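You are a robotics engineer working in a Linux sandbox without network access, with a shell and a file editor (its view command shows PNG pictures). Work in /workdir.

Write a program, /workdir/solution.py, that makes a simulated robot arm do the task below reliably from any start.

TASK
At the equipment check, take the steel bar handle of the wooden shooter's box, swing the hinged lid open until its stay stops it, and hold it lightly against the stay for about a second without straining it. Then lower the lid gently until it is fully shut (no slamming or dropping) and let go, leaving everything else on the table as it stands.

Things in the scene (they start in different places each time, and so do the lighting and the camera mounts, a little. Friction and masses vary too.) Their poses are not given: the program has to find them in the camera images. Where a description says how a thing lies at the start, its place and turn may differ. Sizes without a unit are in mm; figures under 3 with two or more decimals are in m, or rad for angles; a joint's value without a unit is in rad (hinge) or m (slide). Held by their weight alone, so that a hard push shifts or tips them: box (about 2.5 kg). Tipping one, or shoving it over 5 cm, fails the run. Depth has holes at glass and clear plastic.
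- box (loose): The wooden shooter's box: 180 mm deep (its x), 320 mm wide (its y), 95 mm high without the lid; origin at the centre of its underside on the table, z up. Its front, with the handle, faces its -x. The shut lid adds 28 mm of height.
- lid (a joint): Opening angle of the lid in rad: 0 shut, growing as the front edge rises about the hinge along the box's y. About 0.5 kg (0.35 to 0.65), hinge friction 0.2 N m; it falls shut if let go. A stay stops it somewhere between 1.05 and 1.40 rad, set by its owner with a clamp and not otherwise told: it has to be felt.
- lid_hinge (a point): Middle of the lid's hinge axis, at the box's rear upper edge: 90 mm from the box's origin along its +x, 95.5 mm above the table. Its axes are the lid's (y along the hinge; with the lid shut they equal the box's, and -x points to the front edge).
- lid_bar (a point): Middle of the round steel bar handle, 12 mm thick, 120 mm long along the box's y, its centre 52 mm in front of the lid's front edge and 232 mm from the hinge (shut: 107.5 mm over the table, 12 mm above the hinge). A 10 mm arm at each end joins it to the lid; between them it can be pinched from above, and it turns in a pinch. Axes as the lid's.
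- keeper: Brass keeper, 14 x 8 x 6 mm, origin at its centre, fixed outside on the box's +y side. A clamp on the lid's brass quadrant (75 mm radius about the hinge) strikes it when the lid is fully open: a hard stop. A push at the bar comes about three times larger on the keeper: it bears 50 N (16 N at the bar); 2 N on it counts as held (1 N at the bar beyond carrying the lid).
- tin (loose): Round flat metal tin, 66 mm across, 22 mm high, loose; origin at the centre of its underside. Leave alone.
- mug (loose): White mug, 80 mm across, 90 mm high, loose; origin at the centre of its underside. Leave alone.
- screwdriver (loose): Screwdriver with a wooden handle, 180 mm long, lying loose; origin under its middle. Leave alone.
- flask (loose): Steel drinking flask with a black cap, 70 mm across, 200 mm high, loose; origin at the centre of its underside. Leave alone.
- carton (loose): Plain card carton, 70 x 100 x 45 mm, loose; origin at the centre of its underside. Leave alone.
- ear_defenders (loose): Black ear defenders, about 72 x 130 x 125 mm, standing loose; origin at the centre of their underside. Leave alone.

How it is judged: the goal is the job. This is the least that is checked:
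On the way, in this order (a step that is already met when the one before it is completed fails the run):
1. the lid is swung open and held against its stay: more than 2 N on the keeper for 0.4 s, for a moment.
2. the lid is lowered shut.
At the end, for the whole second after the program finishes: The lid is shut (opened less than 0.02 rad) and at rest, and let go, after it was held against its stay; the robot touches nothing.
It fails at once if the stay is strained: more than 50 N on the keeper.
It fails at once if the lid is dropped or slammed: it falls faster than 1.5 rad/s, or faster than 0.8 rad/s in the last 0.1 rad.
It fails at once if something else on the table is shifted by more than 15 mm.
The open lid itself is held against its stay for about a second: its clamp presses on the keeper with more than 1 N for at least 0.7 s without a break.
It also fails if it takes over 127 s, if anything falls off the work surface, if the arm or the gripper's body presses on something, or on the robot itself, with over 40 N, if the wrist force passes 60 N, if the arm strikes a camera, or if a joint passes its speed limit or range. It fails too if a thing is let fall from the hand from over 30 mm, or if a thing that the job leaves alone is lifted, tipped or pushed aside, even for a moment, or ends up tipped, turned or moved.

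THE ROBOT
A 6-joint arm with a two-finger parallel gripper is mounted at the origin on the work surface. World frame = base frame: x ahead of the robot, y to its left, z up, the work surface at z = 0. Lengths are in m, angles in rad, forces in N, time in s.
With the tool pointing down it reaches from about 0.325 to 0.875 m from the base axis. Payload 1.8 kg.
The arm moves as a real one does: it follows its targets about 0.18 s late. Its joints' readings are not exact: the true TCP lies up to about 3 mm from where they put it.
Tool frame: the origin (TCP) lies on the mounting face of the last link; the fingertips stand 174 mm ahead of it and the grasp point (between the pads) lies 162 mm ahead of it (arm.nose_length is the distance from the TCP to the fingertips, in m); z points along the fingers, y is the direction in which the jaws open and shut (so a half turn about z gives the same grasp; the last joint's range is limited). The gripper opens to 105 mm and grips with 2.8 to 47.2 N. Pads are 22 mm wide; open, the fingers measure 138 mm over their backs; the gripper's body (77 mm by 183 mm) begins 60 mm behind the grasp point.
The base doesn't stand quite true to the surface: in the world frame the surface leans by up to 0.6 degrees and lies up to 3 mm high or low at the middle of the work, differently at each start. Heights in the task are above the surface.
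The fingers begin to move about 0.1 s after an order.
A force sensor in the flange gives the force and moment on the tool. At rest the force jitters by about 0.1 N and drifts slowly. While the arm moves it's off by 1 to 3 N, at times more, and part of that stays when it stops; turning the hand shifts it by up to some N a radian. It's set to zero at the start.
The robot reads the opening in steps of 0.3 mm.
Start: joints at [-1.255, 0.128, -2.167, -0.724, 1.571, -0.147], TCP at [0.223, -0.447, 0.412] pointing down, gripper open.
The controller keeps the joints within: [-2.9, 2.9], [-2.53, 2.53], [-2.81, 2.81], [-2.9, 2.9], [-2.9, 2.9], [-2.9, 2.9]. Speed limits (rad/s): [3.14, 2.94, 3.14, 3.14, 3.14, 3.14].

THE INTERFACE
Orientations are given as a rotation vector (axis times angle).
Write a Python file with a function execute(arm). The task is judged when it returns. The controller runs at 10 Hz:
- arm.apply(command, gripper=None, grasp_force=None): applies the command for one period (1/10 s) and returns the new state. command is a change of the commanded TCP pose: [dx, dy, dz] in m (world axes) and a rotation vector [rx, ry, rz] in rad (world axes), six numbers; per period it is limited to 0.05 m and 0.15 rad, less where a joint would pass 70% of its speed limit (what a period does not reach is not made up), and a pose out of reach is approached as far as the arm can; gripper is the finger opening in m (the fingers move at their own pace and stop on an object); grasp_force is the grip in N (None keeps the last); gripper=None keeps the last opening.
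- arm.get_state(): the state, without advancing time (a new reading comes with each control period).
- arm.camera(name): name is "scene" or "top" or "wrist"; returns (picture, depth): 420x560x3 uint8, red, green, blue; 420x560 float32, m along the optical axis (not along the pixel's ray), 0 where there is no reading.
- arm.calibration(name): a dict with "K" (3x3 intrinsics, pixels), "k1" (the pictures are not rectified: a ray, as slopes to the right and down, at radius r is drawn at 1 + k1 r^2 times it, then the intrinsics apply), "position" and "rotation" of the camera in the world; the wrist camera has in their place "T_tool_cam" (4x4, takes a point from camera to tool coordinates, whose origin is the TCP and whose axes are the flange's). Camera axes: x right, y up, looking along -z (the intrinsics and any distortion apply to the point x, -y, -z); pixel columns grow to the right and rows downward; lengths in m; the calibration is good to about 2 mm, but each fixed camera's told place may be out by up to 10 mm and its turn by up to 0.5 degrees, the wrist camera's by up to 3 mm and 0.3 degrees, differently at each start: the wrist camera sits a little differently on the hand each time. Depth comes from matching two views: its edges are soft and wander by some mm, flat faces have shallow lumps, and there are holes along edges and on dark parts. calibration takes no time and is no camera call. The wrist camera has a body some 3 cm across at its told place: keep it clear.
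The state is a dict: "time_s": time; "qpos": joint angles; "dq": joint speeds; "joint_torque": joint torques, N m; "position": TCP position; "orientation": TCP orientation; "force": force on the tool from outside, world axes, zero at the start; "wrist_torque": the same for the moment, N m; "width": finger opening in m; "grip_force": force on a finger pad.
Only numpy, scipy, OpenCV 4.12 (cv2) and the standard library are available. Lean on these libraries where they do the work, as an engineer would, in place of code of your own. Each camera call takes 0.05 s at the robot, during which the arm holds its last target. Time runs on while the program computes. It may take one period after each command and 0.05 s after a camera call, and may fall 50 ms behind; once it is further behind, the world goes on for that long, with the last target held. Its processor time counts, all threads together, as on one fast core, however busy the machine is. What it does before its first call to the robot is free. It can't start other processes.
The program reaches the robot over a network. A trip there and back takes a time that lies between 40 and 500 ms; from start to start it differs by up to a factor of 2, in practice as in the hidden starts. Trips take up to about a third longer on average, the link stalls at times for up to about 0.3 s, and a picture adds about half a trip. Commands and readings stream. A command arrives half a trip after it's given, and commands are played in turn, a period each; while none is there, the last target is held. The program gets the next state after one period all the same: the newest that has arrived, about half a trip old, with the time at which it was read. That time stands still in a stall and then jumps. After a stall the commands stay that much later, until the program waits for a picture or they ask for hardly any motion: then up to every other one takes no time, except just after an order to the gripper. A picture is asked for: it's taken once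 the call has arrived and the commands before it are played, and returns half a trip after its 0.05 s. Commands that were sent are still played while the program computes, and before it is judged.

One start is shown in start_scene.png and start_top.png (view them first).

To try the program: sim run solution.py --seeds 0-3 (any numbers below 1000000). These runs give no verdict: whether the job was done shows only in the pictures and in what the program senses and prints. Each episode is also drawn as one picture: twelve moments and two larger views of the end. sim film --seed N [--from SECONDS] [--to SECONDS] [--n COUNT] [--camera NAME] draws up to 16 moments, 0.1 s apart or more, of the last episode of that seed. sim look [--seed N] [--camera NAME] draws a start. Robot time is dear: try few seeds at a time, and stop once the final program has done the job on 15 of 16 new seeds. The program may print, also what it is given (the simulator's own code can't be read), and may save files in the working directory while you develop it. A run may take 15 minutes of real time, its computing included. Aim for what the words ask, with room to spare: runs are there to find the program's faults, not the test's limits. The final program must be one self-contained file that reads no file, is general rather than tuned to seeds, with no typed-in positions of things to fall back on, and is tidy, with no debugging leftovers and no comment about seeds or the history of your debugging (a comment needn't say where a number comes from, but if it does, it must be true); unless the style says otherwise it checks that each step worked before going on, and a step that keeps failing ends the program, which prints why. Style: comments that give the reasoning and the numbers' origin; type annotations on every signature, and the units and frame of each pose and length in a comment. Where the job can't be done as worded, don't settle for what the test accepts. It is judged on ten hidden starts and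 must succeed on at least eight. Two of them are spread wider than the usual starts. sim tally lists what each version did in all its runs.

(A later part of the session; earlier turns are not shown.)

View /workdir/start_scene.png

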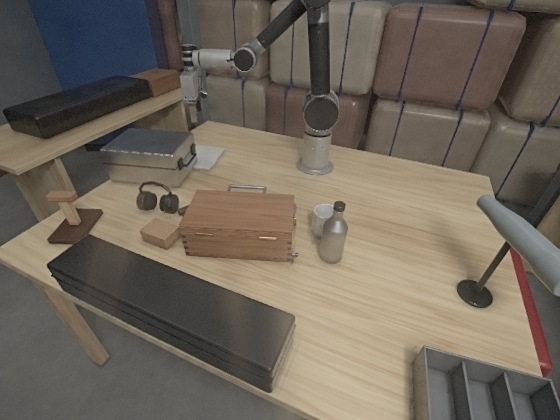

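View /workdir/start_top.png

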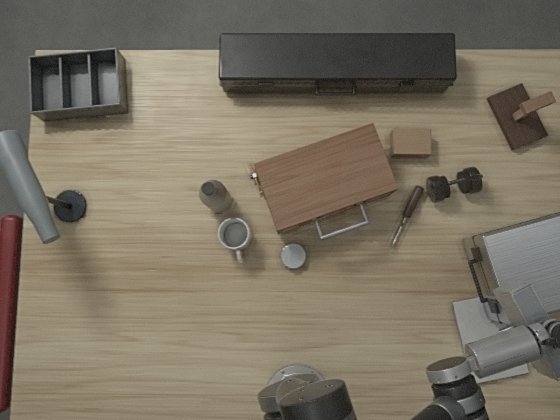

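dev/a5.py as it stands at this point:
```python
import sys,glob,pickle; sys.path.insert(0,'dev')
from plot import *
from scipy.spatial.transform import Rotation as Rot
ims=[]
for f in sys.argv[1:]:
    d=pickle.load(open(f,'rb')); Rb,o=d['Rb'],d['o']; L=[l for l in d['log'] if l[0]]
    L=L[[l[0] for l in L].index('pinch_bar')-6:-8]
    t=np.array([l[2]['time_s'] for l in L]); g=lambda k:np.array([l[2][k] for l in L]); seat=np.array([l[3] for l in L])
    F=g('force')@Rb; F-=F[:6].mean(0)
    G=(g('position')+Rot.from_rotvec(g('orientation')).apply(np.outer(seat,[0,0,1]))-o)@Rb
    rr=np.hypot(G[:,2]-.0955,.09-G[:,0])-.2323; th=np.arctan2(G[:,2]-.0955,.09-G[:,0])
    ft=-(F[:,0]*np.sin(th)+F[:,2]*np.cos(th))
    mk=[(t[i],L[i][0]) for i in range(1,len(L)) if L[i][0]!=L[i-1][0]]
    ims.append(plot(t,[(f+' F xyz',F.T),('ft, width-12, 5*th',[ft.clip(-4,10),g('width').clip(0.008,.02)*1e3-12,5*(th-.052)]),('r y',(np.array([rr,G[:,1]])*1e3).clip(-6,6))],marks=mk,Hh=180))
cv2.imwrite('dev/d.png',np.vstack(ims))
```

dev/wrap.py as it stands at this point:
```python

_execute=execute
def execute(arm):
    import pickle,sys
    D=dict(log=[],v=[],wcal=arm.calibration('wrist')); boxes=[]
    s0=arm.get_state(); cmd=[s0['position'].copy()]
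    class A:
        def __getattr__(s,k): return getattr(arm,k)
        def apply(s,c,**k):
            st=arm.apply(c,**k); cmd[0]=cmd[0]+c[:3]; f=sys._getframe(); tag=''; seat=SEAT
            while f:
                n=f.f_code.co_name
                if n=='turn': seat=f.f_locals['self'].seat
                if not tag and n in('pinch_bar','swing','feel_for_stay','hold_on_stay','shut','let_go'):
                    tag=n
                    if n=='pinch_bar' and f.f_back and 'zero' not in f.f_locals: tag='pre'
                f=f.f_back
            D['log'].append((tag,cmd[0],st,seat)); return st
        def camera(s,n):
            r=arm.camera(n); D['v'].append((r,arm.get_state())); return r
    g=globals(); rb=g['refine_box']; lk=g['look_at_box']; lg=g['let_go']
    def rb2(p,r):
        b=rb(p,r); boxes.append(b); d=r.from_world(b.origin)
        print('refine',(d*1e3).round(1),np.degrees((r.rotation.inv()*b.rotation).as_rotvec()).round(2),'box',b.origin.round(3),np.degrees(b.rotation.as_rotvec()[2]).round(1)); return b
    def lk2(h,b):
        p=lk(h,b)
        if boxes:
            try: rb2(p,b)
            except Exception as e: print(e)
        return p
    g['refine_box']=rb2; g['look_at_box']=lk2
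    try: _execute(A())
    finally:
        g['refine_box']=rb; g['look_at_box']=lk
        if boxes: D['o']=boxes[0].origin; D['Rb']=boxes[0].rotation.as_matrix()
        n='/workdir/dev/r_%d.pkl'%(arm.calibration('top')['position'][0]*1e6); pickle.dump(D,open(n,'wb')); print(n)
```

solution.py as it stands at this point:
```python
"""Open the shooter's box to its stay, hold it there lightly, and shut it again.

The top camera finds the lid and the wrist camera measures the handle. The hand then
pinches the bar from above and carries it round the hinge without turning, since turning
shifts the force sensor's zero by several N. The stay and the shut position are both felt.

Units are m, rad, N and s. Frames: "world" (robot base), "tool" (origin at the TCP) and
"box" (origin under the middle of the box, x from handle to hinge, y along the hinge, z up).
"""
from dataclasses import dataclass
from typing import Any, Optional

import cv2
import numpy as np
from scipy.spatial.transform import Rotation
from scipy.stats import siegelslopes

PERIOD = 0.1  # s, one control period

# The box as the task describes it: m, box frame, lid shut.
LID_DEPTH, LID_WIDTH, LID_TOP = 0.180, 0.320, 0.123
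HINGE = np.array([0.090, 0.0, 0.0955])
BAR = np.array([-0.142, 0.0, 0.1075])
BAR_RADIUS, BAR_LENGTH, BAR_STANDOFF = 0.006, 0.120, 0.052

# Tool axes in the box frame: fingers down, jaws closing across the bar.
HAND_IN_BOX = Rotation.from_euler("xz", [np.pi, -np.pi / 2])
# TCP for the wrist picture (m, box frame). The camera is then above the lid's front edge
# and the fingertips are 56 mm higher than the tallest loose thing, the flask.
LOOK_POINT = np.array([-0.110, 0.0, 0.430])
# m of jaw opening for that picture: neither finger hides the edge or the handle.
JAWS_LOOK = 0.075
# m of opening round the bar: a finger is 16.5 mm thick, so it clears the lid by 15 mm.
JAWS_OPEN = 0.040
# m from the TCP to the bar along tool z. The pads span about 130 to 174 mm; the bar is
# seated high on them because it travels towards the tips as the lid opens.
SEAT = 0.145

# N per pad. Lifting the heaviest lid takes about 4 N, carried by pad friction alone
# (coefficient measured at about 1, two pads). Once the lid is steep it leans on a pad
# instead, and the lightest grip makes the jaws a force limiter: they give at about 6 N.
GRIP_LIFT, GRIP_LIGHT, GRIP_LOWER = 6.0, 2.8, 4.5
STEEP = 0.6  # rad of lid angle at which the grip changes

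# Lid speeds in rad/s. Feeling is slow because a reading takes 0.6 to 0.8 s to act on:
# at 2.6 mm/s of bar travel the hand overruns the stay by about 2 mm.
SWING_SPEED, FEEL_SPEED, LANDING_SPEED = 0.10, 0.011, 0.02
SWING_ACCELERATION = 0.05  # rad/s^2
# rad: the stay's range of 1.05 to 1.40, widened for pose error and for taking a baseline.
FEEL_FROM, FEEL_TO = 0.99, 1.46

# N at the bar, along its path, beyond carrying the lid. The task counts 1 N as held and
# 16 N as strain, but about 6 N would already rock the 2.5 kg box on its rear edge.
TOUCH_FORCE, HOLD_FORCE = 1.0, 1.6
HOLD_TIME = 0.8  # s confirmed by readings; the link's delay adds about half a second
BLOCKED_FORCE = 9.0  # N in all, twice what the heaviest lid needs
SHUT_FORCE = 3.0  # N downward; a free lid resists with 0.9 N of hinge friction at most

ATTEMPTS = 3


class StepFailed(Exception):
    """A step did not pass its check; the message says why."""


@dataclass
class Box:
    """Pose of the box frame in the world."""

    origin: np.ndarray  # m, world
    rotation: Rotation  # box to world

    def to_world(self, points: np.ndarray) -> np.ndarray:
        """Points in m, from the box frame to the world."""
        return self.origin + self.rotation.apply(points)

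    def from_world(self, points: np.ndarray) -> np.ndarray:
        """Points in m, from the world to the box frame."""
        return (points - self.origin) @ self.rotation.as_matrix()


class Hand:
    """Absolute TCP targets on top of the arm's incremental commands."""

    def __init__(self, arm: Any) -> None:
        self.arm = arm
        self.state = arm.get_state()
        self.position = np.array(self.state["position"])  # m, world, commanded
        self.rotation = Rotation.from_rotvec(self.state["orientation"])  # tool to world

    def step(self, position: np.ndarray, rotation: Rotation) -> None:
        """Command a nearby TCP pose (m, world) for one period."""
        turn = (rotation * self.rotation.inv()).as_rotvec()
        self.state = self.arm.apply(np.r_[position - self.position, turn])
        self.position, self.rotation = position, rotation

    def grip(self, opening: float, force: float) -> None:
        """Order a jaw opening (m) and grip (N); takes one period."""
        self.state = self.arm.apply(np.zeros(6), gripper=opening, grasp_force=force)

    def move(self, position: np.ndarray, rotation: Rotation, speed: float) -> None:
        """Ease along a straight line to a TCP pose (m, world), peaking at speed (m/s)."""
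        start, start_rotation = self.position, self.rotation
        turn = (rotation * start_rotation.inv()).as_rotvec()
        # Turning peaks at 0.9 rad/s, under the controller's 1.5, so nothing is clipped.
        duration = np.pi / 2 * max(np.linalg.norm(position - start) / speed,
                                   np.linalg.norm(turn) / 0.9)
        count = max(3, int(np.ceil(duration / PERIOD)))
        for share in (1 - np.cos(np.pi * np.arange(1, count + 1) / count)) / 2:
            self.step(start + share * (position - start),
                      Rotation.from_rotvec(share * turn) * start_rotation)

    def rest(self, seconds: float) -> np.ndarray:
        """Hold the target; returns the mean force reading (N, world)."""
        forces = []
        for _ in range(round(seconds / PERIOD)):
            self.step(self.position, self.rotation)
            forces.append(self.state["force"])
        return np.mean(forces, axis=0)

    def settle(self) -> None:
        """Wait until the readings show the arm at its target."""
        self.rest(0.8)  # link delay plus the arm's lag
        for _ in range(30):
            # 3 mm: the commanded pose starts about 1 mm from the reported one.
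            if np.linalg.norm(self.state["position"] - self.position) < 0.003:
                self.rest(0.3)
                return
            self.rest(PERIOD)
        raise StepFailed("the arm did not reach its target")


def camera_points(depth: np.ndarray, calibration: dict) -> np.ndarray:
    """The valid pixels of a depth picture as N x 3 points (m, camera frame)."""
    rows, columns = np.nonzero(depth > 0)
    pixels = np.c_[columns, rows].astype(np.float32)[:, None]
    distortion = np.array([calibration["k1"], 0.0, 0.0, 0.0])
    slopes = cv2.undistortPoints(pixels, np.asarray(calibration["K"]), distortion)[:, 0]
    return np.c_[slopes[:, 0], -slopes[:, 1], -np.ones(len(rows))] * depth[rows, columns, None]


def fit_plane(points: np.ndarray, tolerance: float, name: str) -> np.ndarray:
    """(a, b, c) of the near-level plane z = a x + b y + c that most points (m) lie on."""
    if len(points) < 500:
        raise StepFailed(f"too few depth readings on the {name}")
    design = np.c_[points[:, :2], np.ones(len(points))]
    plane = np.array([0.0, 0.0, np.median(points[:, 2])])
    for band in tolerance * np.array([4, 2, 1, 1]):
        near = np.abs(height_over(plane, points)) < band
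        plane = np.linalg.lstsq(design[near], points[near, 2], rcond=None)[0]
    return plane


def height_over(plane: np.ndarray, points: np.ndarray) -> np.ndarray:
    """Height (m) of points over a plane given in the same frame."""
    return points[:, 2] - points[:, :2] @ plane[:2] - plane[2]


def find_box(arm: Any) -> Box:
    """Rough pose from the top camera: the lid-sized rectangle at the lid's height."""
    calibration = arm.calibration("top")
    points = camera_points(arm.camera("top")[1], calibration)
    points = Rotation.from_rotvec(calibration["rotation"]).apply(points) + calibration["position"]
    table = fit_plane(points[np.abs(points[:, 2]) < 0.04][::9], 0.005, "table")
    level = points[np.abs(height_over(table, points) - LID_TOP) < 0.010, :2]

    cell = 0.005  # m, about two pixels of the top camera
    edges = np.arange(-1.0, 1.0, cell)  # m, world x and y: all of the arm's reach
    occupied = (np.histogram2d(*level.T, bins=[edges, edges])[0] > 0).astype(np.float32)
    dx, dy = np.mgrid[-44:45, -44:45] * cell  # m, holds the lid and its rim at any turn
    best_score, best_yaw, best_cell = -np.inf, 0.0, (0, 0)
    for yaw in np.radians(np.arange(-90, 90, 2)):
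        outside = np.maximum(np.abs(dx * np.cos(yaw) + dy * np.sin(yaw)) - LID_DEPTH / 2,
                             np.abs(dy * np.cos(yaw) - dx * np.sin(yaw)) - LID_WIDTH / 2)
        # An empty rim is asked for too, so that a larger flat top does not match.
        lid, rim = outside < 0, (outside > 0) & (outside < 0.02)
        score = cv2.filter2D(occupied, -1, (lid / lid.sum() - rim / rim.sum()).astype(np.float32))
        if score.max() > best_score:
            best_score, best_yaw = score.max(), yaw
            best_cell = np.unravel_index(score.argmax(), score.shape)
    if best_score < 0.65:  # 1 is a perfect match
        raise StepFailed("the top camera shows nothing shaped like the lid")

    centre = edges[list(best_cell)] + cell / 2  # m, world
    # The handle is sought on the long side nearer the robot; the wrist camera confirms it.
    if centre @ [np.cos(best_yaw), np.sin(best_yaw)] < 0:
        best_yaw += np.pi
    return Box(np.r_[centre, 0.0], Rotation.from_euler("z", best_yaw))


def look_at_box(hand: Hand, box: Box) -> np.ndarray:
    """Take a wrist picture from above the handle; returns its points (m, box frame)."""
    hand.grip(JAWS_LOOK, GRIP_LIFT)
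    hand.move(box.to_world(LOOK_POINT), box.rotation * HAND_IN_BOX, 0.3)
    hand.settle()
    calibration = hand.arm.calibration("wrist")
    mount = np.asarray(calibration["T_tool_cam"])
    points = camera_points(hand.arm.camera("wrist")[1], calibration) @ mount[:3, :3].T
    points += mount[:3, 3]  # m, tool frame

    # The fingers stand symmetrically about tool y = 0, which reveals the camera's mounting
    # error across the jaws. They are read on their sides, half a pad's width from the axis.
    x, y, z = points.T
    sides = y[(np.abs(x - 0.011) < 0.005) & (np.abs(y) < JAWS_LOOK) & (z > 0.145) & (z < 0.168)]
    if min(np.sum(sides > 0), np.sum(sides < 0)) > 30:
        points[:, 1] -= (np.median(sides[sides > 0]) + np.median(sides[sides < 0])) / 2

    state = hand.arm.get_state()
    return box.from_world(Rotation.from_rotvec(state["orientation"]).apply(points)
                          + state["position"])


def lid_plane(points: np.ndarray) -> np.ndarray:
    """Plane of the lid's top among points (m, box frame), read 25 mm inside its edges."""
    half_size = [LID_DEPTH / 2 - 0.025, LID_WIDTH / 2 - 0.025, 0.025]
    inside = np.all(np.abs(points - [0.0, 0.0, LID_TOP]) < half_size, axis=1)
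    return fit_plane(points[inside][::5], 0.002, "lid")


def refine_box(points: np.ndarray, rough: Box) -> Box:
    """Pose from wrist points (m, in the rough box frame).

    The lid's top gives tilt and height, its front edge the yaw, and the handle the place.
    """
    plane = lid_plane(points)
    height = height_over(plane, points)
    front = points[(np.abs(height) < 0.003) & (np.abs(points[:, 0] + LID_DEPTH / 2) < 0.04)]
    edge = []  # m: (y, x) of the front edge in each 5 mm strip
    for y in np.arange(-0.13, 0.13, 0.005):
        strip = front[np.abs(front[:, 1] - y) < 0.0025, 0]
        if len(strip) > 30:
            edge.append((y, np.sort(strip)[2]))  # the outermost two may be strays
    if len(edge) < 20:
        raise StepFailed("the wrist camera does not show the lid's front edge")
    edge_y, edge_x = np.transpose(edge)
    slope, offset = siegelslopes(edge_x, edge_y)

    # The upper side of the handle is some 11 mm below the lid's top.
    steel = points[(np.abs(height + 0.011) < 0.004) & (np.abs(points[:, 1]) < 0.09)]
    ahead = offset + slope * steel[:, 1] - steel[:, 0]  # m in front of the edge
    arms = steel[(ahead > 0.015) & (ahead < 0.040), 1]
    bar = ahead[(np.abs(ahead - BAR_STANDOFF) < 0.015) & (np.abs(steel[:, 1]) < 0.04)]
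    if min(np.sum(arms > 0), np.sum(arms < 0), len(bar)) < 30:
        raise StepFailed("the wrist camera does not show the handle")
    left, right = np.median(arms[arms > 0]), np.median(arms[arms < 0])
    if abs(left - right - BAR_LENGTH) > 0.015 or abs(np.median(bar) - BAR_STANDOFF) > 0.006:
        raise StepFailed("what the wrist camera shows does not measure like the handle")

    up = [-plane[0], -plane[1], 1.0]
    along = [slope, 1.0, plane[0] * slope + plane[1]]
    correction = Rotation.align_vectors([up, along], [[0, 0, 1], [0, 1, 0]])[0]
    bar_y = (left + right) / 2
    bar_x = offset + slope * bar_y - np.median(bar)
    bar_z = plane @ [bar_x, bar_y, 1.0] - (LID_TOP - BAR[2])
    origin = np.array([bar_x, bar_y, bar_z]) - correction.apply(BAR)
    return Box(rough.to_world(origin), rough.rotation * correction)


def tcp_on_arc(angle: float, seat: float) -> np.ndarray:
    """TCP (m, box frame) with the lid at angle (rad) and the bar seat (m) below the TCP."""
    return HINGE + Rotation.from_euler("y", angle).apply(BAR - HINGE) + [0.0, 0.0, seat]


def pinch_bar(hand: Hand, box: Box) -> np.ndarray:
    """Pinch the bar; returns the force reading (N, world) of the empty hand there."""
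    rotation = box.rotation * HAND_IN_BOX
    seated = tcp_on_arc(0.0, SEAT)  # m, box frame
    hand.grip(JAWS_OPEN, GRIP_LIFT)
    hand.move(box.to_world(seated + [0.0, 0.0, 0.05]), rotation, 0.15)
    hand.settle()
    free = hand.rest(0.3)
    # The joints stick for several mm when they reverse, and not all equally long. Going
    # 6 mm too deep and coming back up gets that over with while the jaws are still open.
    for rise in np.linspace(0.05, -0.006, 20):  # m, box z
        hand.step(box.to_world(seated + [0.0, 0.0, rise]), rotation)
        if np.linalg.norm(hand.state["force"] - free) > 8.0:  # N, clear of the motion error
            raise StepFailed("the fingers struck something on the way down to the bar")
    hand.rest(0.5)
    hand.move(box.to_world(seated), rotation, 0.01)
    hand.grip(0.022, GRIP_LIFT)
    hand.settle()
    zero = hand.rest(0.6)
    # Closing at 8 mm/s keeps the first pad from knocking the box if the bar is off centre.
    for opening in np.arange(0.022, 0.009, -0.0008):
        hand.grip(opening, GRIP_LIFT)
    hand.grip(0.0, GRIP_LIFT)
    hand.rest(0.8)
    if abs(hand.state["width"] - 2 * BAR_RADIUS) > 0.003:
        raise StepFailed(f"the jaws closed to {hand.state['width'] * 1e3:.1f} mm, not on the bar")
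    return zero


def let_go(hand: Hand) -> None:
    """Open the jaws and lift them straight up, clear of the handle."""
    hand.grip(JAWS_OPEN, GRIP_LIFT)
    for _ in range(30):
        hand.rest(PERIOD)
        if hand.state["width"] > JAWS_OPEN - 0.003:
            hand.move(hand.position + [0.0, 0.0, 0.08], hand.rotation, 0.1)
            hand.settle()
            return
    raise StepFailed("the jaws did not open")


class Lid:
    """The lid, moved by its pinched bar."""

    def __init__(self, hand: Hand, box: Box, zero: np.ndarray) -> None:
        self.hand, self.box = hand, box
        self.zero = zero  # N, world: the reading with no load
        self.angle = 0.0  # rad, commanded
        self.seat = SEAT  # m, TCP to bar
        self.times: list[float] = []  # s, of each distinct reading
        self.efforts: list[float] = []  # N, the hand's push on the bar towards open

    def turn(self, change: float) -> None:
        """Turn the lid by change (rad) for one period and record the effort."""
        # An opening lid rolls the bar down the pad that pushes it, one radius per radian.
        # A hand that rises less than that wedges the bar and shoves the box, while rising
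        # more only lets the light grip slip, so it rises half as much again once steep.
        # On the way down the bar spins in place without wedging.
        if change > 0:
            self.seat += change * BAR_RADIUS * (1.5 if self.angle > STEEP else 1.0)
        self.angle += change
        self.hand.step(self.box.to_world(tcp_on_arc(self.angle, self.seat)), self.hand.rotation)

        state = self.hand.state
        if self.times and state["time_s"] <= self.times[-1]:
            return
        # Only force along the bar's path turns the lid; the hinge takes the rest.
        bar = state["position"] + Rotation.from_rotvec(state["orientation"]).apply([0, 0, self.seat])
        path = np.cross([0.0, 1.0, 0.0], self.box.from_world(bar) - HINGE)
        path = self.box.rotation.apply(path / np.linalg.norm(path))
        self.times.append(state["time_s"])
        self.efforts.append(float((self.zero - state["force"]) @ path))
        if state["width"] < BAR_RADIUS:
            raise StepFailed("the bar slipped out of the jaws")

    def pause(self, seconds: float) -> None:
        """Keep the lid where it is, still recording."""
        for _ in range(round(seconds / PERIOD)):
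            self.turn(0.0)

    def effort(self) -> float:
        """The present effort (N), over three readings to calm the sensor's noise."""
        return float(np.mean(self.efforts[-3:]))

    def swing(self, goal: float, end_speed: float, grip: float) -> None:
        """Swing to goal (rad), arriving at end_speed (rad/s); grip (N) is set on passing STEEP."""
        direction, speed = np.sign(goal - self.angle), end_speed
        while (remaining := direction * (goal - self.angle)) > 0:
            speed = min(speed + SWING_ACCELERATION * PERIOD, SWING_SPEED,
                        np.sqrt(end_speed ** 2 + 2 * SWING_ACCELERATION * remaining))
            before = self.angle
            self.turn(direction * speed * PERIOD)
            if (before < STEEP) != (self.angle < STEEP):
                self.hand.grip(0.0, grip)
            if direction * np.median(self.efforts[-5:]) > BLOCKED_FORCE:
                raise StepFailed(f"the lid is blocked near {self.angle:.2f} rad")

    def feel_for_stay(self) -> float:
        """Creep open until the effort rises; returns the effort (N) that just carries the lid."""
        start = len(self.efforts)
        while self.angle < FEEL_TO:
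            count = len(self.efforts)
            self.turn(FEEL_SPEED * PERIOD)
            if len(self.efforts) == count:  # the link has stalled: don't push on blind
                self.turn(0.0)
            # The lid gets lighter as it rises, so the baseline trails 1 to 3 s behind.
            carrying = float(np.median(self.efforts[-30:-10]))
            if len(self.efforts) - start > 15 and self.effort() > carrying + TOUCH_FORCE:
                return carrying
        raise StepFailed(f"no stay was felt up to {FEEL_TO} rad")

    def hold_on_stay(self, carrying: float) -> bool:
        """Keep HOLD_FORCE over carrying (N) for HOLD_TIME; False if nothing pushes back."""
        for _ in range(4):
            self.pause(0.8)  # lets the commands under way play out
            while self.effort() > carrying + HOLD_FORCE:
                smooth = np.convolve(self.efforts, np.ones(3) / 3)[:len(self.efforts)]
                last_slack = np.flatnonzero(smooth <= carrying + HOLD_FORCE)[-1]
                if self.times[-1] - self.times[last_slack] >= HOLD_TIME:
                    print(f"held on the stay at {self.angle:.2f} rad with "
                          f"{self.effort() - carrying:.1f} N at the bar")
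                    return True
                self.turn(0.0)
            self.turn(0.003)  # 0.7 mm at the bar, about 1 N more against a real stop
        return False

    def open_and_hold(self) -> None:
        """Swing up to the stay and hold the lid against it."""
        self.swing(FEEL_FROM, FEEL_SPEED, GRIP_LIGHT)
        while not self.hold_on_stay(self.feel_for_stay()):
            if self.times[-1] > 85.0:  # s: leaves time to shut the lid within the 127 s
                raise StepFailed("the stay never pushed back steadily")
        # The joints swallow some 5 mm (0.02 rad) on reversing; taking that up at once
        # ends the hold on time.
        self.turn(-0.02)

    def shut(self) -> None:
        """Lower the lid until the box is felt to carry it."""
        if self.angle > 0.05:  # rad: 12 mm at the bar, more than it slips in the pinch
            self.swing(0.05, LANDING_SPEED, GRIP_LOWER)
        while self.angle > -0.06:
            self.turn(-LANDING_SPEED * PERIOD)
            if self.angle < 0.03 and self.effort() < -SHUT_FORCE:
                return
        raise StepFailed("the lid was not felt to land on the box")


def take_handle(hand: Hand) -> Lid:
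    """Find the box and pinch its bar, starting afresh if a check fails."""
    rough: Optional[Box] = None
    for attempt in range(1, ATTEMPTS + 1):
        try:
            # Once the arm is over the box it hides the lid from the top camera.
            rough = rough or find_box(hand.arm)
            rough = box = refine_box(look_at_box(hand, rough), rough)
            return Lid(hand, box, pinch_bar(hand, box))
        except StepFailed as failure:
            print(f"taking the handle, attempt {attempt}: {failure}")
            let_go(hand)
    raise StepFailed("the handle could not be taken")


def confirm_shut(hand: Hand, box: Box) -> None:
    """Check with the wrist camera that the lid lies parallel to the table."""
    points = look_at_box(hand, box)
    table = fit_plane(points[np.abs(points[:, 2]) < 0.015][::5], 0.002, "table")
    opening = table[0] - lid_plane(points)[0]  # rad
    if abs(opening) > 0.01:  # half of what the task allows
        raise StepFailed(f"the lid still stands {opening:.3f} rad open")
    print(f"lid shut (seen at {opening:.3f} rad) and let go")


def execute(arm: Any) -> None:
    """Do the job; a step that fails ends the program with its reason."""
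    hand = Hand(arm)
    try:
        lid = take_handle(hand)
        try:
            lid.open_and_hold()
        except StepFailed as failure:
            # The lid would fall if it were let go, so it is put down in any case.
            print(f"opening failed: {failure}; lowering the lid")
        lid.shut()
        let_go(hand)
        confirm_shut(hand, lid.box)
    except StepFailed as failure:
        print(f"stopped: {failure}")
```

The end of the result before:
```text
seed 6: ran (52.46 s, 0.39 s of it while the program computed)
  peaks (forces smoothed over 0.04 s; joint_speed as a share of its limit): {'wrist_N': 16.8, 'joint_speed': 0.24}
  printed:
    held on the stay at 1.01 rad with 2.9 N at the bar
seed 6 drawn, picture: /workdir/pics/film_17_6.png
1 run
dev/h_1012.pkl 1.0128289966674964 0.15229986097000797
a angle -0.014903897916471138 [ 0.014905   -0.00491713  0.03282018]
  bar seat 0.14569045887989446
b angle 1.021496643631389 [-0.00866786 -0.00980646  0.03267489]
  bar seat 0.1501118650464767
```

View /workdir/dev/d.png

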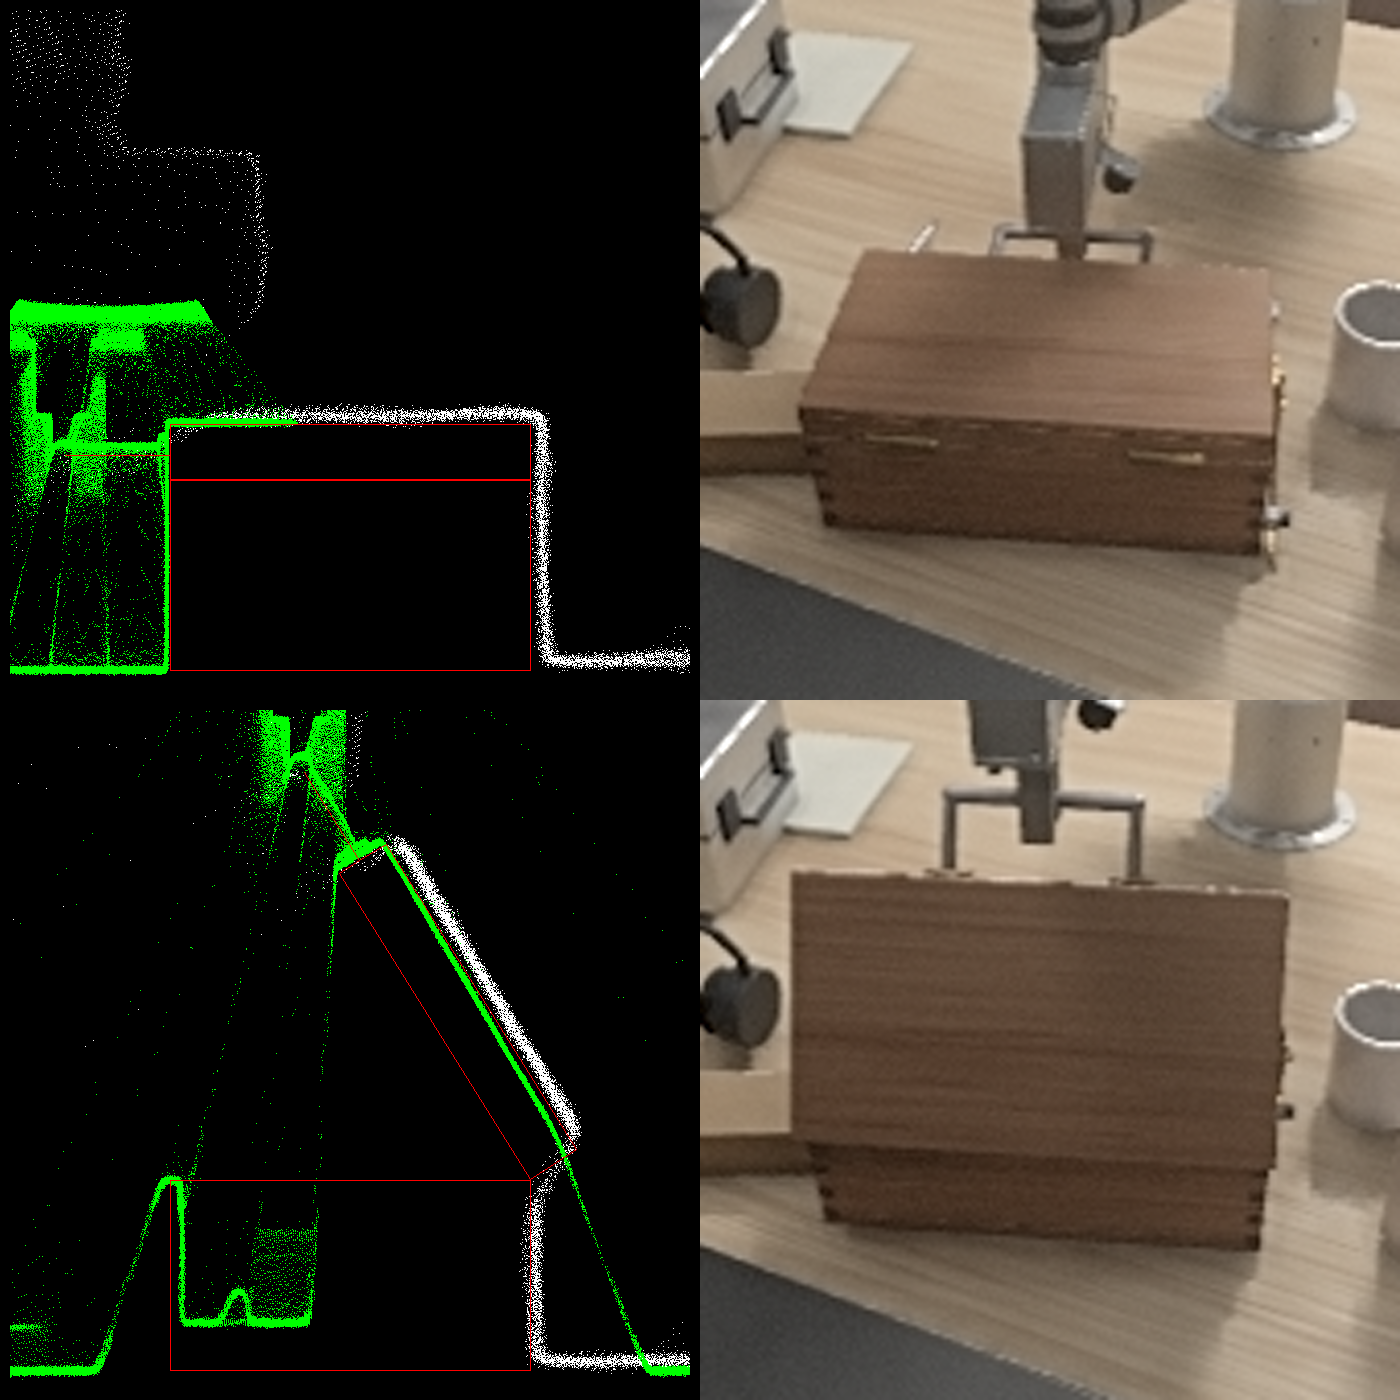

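```bash
cd /workdir; python3 - <<'E'
s=open('solution.py').read()
def rep(a,b):
    global s
    assert s.count(a)==1,a
    s=s.replace(a,b)
rep("""# rad: the stay's range of 1.05 to 1.40, widened for pose error and for taking a baseline.
FEEL_FROM, FEEL_TO = 0.99, 1.46
""","""# rad: the stay's range of 1.05 to 1.40, widened because the lid can be 0.04 from where the
# hand puts it, and at the low end to take a baseline first.
FEEL_FROM, FEEL_TO = 0.94, 1.46
""")
rep("""ATTEMPTS = 3
""","""# While the lid is shallow, an error in the hinge's place cannot slip away in the pinch and
# would slide the box (5 N is enough), so the arc gives way to radial force. The low rate and
# the dead band limit hunting through the link's delay.
GIVE_RATE = 0.0002  # m/s per N
GIVE_DEAD_BAND = 2.0  # N
GIVE_LIMIT = 0.008  # m

ATTEMPTS = 3
""")
rep("""        self.seat = SEAT  # m, TCP to bar
""","""        self.seat = SEAT  # m, TCP to bar
        self.give = 0.0  # m along box x by which the arc has given way
""")
a=s.index("        self.hand.step(self.box.to_world(tcp_on_arc(self.angle"); b=s.index("    def pause(")
s=s[:a]+'''        tcp = tcp_on_arc(self.angle, self.seat) + [self.give, 0.0, 0.0]  # m, box frame
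        self.hand.step(self.box.to_world(tcp), self.hand.rotation)
        if not self.times or self.hand.state["time_s"] > self.times[-1]:
            self.take_reading(self.hand.state)

    def take_reading(self, state: dict) -> None:
        """Split the force into the effort that turns the lid and the part the hinge bears."""
        if state["width"] < BAR_RADIUS:
            raise StepFailed("the bar slipped out of the jaws")
        fingers = Rotation.from_rotvec(state["orientation"]).apply([0.0, 0.0, 1.0])
        spoke = self.box.from_world(state["position"] + self.seat * fingers) - HINGE  # m, box
        outward = spoke / np.linalg.norm(spoke)
        force = self.box.rotation.inv().apply(state["force"] - self.zero)  # N on the hand, box
        self.times.append(state["time_s"])
        self.efforts.append(float(-force @ np.cross([0.0, 1.0, 0.0], outward)))
        if self.angle < STEEP:
            radial = force @ outward
            radial -= np.clip(radial, -GIVE_DEAD_BAND, GIVE_DEAD_BAND)
            self.give = float(np.clip(self.give - GIVE_RATE * radial * PERIOD,
                                      -GIVE_LIMIT, GIVE_LIMIT))

'''+s[b:]
rep("STEEP = 0.6  # rad of lid angle at which the grip changes","STEEP = 0.6  # rad: lid angle above which it counts as steep")
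rep("        while self.angle > -0.06:\n","        while self.angle > -0.09:  # rad: the bar may have rolled 11 mm back up the pads\n")
open('solution.py','w').write(s)
w=open('dev/wrap.py').read()
w=w.replace("    def lk2(h,b):","    sh=Lid.shut\n    def sh2(s):\n        a=s.give; sh(s); print('give',round(a*1e3,1),round(s.give*1e3,1),'landed',round(s.angle,3))\n    Lid.shut=sh2\n    def lk2(h,b):").replace("g['refine_box']=rb; g","Lid.shut=sh; g['refine_box']=rb; g")
open('dev/wrap.py','w').write(w)
E
rm dev/r_*; cat solution.py dev/wrap.py > dev/run.py; sim run dev/run.py --seeds 5,6,8; python3 dev/a5.py dev/r_*.pkl
```

View /workdir/dev/d.png

```text
seed 5: ran (90.34 s, 0.53 s of it while the program computed)
  peaks (forces smoothed over 0.04 s; joint_speed as a share of its limit): {'wrist_N': 14.33, 'joint_speed': 0.33}
  printed:
    refine [-3.3 -7.2 -2.3] [0.36 0.4  0.11] box [ 0.568 -0.009 -0.002] -7.9
    held on the stay at 1.34 rad with 3.4 N at the bar
    give 1.0 -3.8 landed -0.047
    refine [-4.5 -1.3 -0.1] [-0.    0.02 -0.28] box [ 0.564 -0.01  -0.002] -8.2
    lid shut (seen at 0.000 rad) and let go
    /workdir/dev/r_341443.pkl
seed 6: ran (57.99 s, 0.53 s of it while the program computed)
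  peaks (forces smoothed over 0.04 s; joint_speed as a share of its limit): {'wrist_N': 16.33, 'joint_speed': 0.32}
  printed:
    refine [ 1.5 -0.2  2.1] [ 0.37  0.63 -0.09] box [ 0.574 -0.002  0.002] 17.9
    held on the stay at 1.02 rad with 2.0 N at the bar
    give -0.1 -4.3 landed -0.046
    refine [-4.  -0.7  0. ] [-0.01 -0.   -0.32] box [ 0.57  -0.004  0.002] 17.6
    lid shut (seen at 0.000 rad) and let go
    /workdir/dev/r_341214.pkl
seed 8: ran (63.67 s, 0.52 s of it while the program computed)
  peaks (forces smoothed over 0.04 s; joint_speed as a share of its limit): {'wrist_N': 17.03, 'joint_speed': 0.29}
  printed:
    refine [-1.1  3.3 -2.1] [-0.04  0.7  -0.03] box [ 0.626  0.021 -0.002] 4.0
    held on the stay at 1.07 rad with 1.8 N at the bar
    give 0.4 -2.7 landed -0.036
    refine [-3.6 -2.8  0.1] [0.   0.02 0.54] box [ 0.623  0.018 -0.002] 4.5
    lid shut (seen at 0.001 rad) and let go
    /workdir/dev/r_342230.pkl
seed 5 drawn, picture: /workdir/pics/film_20_5.png
seed 6 drawn, picture: /workdir/pics/film_20_6.png
seed 8 drawn, picture: /workdir/pics/film_20_8.png
3 run
```

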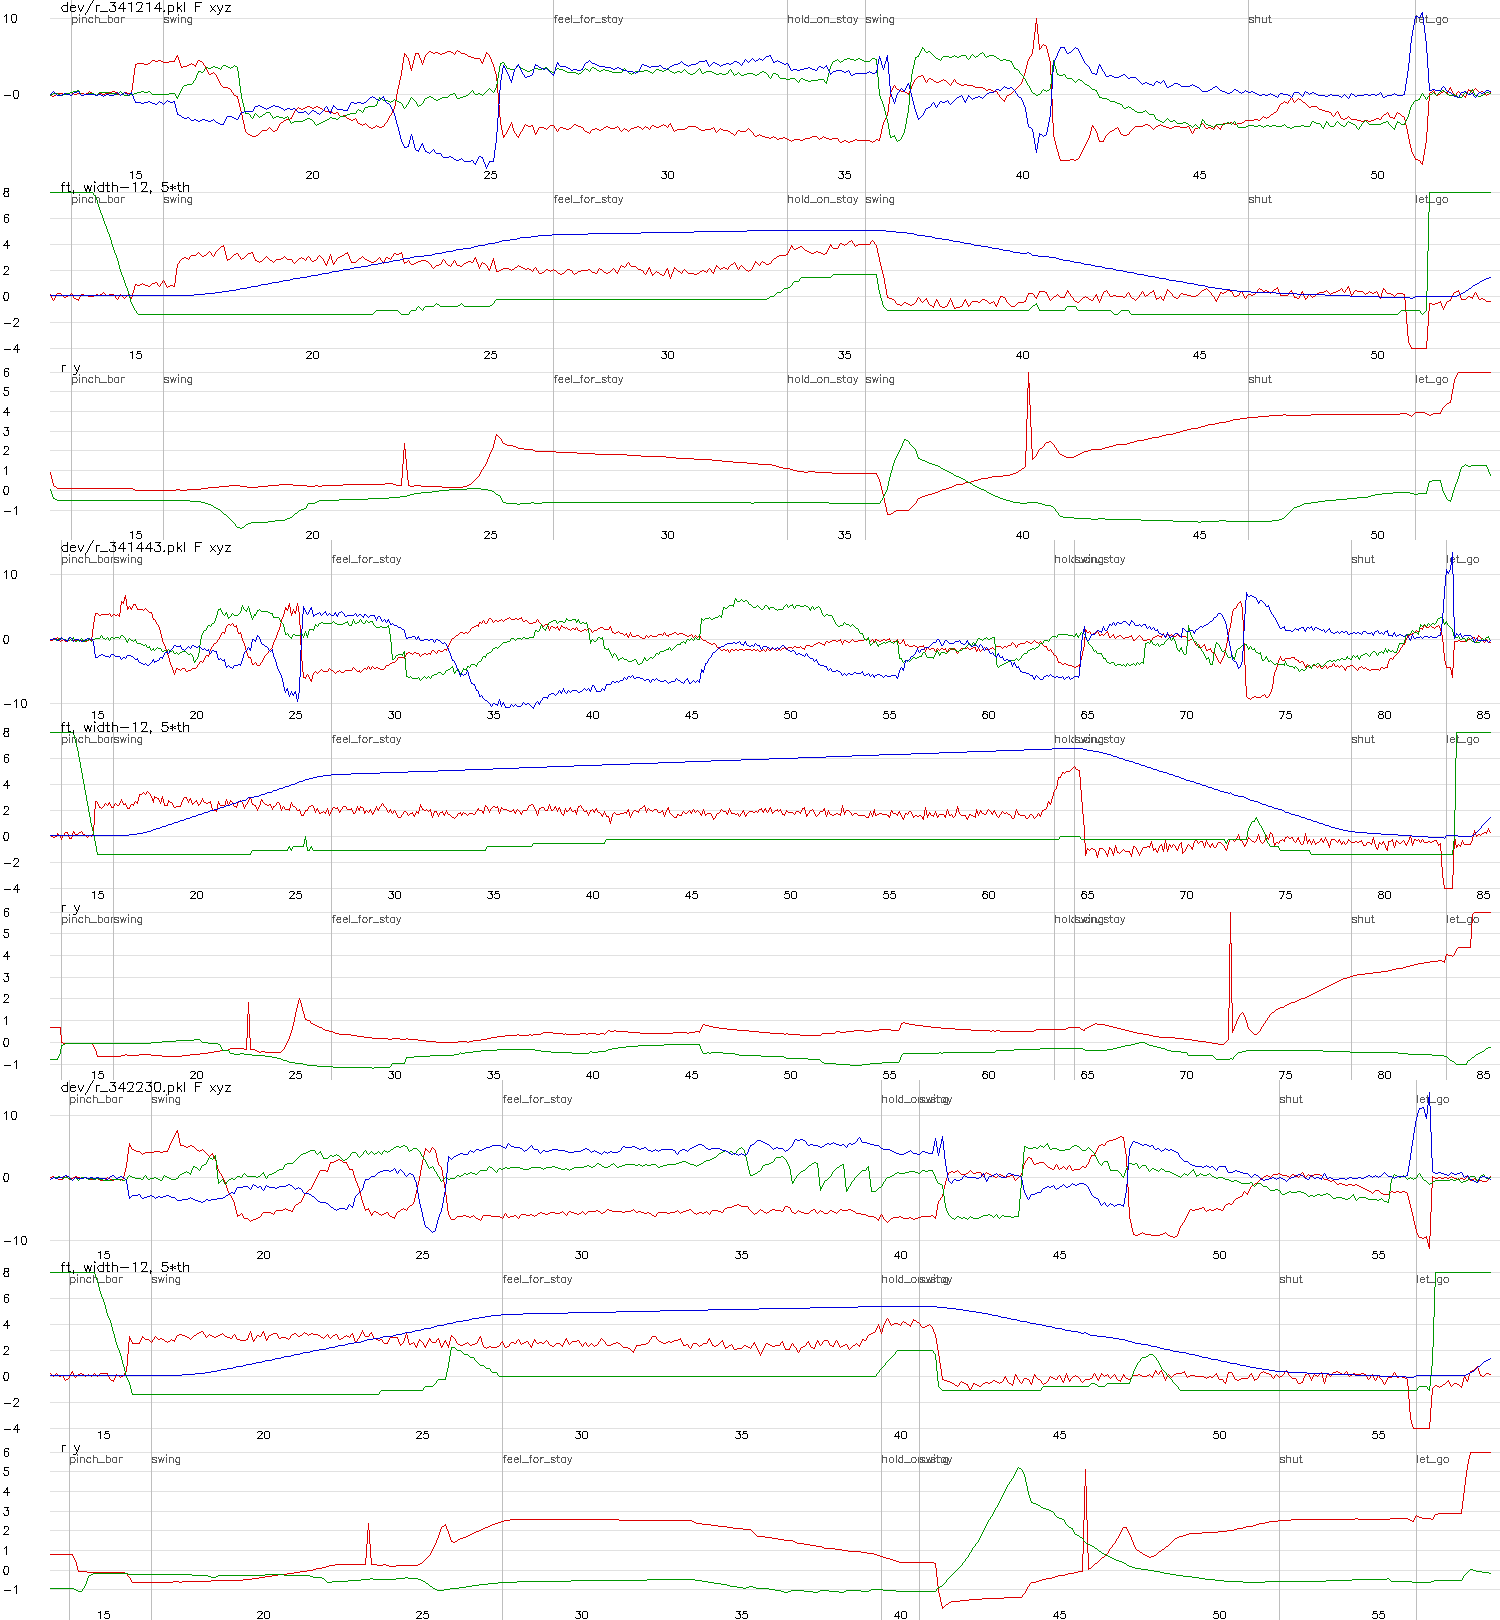

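```bash
cd /workdir; python3 - <<'E'
s=open('solution.py').read()
def rep(a,b):
    global s
    assert s.count(a)==1,a
    s=s.replace(a,b)
a=s.index("# While the lid is shallow"); b=s.index("ATTEMPTS = 3")
s=s[:a]+'''# Errors of the arc load the hinge radially. That can slide the box (5 N is enough) or use
# up the jaws' 6 N before the stay is met, so the arc gives way to radial force. The low
# rate and the dead band limit hunting through the link's delay; the cap keeps the bar on
# the pads.
GIVE_RATE = 0.00015  # m/s per N
GIVE_DEAD_BAND = 1.5  # N
GIVE_LIMIT = 0.006  # m along each box axis

'''+s[b:]
rep("self.give = 0.0  # m along box x by which the arc has given way","self.give = np.zeros(3)  # m, box frame: how far the arc has given way")
rep("+ [self.give, 0.0, 0.0]  #","+ self.give  #")
rep("self.take_reading(self.hand.state)","self.take_reading(self.hand.state, moving=change != 0)")
rep("def take_reading(self, state: dict) -> None:","def take_reading(self, state: dict, moving: bool) -> None:")
rep("        if self.angle < STEEP:\n            radial","        if moving:\n            radial")
rep("""            self.give = float(np.clip(self.give - GIVE_RATE * radial * PERIOD,
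                                      -GIVE_LIMIT, GIVE_LIMIT))""","""            self.give = np.clip(self.give + GIVE_RATE * radial * PERIOD * outward,
                                -GIVE_LIMIT, GIVE_LIMIT)""")
rep("""        # A hand that rises less than that wedges the bar and shoves the box, while rising
        # more only lets the light grip slip, so it rises half as much again once steep.
""","""        # A hand that rises less than that wedges the bar and shoves the box, while rising
        # more only pulls on it lightly, so it rises half as much again once steep.
""")
open('solution.py','w').write(s)
w=open('dev/wrap.py').read()
w=w.replace("round(a*1e3,1),round(s.give*1e3,1)","(a*1e3).round(1),(s.give*1e3).round(1)")
open('dev/wrap.py','w').write(w)
E
rm dev/r_*; cat solution.py dev/wrap.py > dev/run.py; sim run dev/run.py --seeds 0,5,6,8; python3 dev/a5.py dev/r_*.pkl
```

View /workdir/dev/d.png

```text
seed 0: ran (64.29 s, 0.58 s of it while the program computed)
  peaks (forces smoothed over 0.04 s; joint_speed as a share of its limit): {'wrist_N': 14.09, 'joint_speed': 0.39}
  printed:
    refine [ 0.9 -6.1  2. ] [ 0.14  0.14 -0.6 ] box [ 0.556 -0.033  0.002] -26.6
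    held on the stay at 1.09 rad with 2.7 N at the bar
    give [-1.1  0.   1.6] [-2.7  0.   2.4] landed -0.013
    refine [-1.8 -0.2 -0. ] [-0.    0.04  0.11] box [ 0.554 -0.033  0.002] -26.5
    lid shut (seen at 0.001 rad) and let go
    /workdir/dev/r_341096.pkl
seed 5: ran (90.62 s, 0.52 s of it while the program computed)
  peaks (forces smoothed over 0.04 s; joint_speed as a share of its limit): {'wrist_N': 14.87, 'joint_speed': 0.34}
  printed:
    refine [-3.3 -7.2 -2.3] [0.36 0.4  0.11] box [ 0.568 -0.009 -0.002] -7.9
    held on the stay at 1.34 rad with 3.4 N at the bar
    give [ 2.6  0.  -3.8] [-2.9 -0.  -1.7] landed -0.055
    refine [-3.8 -0.1 -0.1] [0.01 0.03 0.24] box [ 0.564 -0.009 -0.002] -7.6
    lid shut (seen at 0.000 rad) and let go
    /workdir/dev/r_341443.pkl
seed 6: ran (56.77 s, 0.52 s of it while the program computed)
  peaks (forces smoothed over 0.04 s; joint_speed as a share of its limit): {'wrist_N': 16.35, 'joint_speed': 0.32}
  printed:
    refine [ 1.5 -0.2  2.1] [ 0.37  0.63 -0.09] box [ 0.574 -0.002  0.002] 17.9
    held on the stay at 1.01 rad with 3.1 N at the bar
    give [ 1.2 -0.  -1.2] [-3.8 -0.   0.7] landed -0.053
    refine [-4.1 -1.2  0. ] [ 0.    0.01 -0.18] box [ 0.57  -0.005  0.002] 17.7
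    lid shut (seen at 0.001 rad) and let go
    /workdir/dev/r_341214.pkl
seed 8: ran (63.37 s, 0.52 s of it while the program computed)
  peaks (forces smoothed over 0.04 s; joint_speed as a share of its limit): {'wrist_N': 15.19, 'joint_speed': 0.28}
  printed:
    refine [-1.1  3.3 -2.1] [-0.04  0.7  -0.03] box [ 0.626  0.021 -0.002] 4.0
    held on the stay at 1.08 rad with 3.1 N at the bar
    give [-1.8 -0.   3.3] [-2.7 -0.   3.8] landed -0.015
    refine [-3.1 -1.2  0.1] [-0.   -0.    0.13] box [ 0.623  0.019 -0.002] 4.1
    lid shut (seen at 0.001 rad) and let go
    /workdir/dev/r_342230.pkl
seed 0 drawn, picture: /workdir/pics/film_24_0.png
seed 5 drawn, picture: /workdir/pics/film_24_5.png
seed 6 drawn, picture: /workdir/pics/film_24_6.png
seed 8 drawn, picture: /workdir/pics/film_24_8.png
4 run
```

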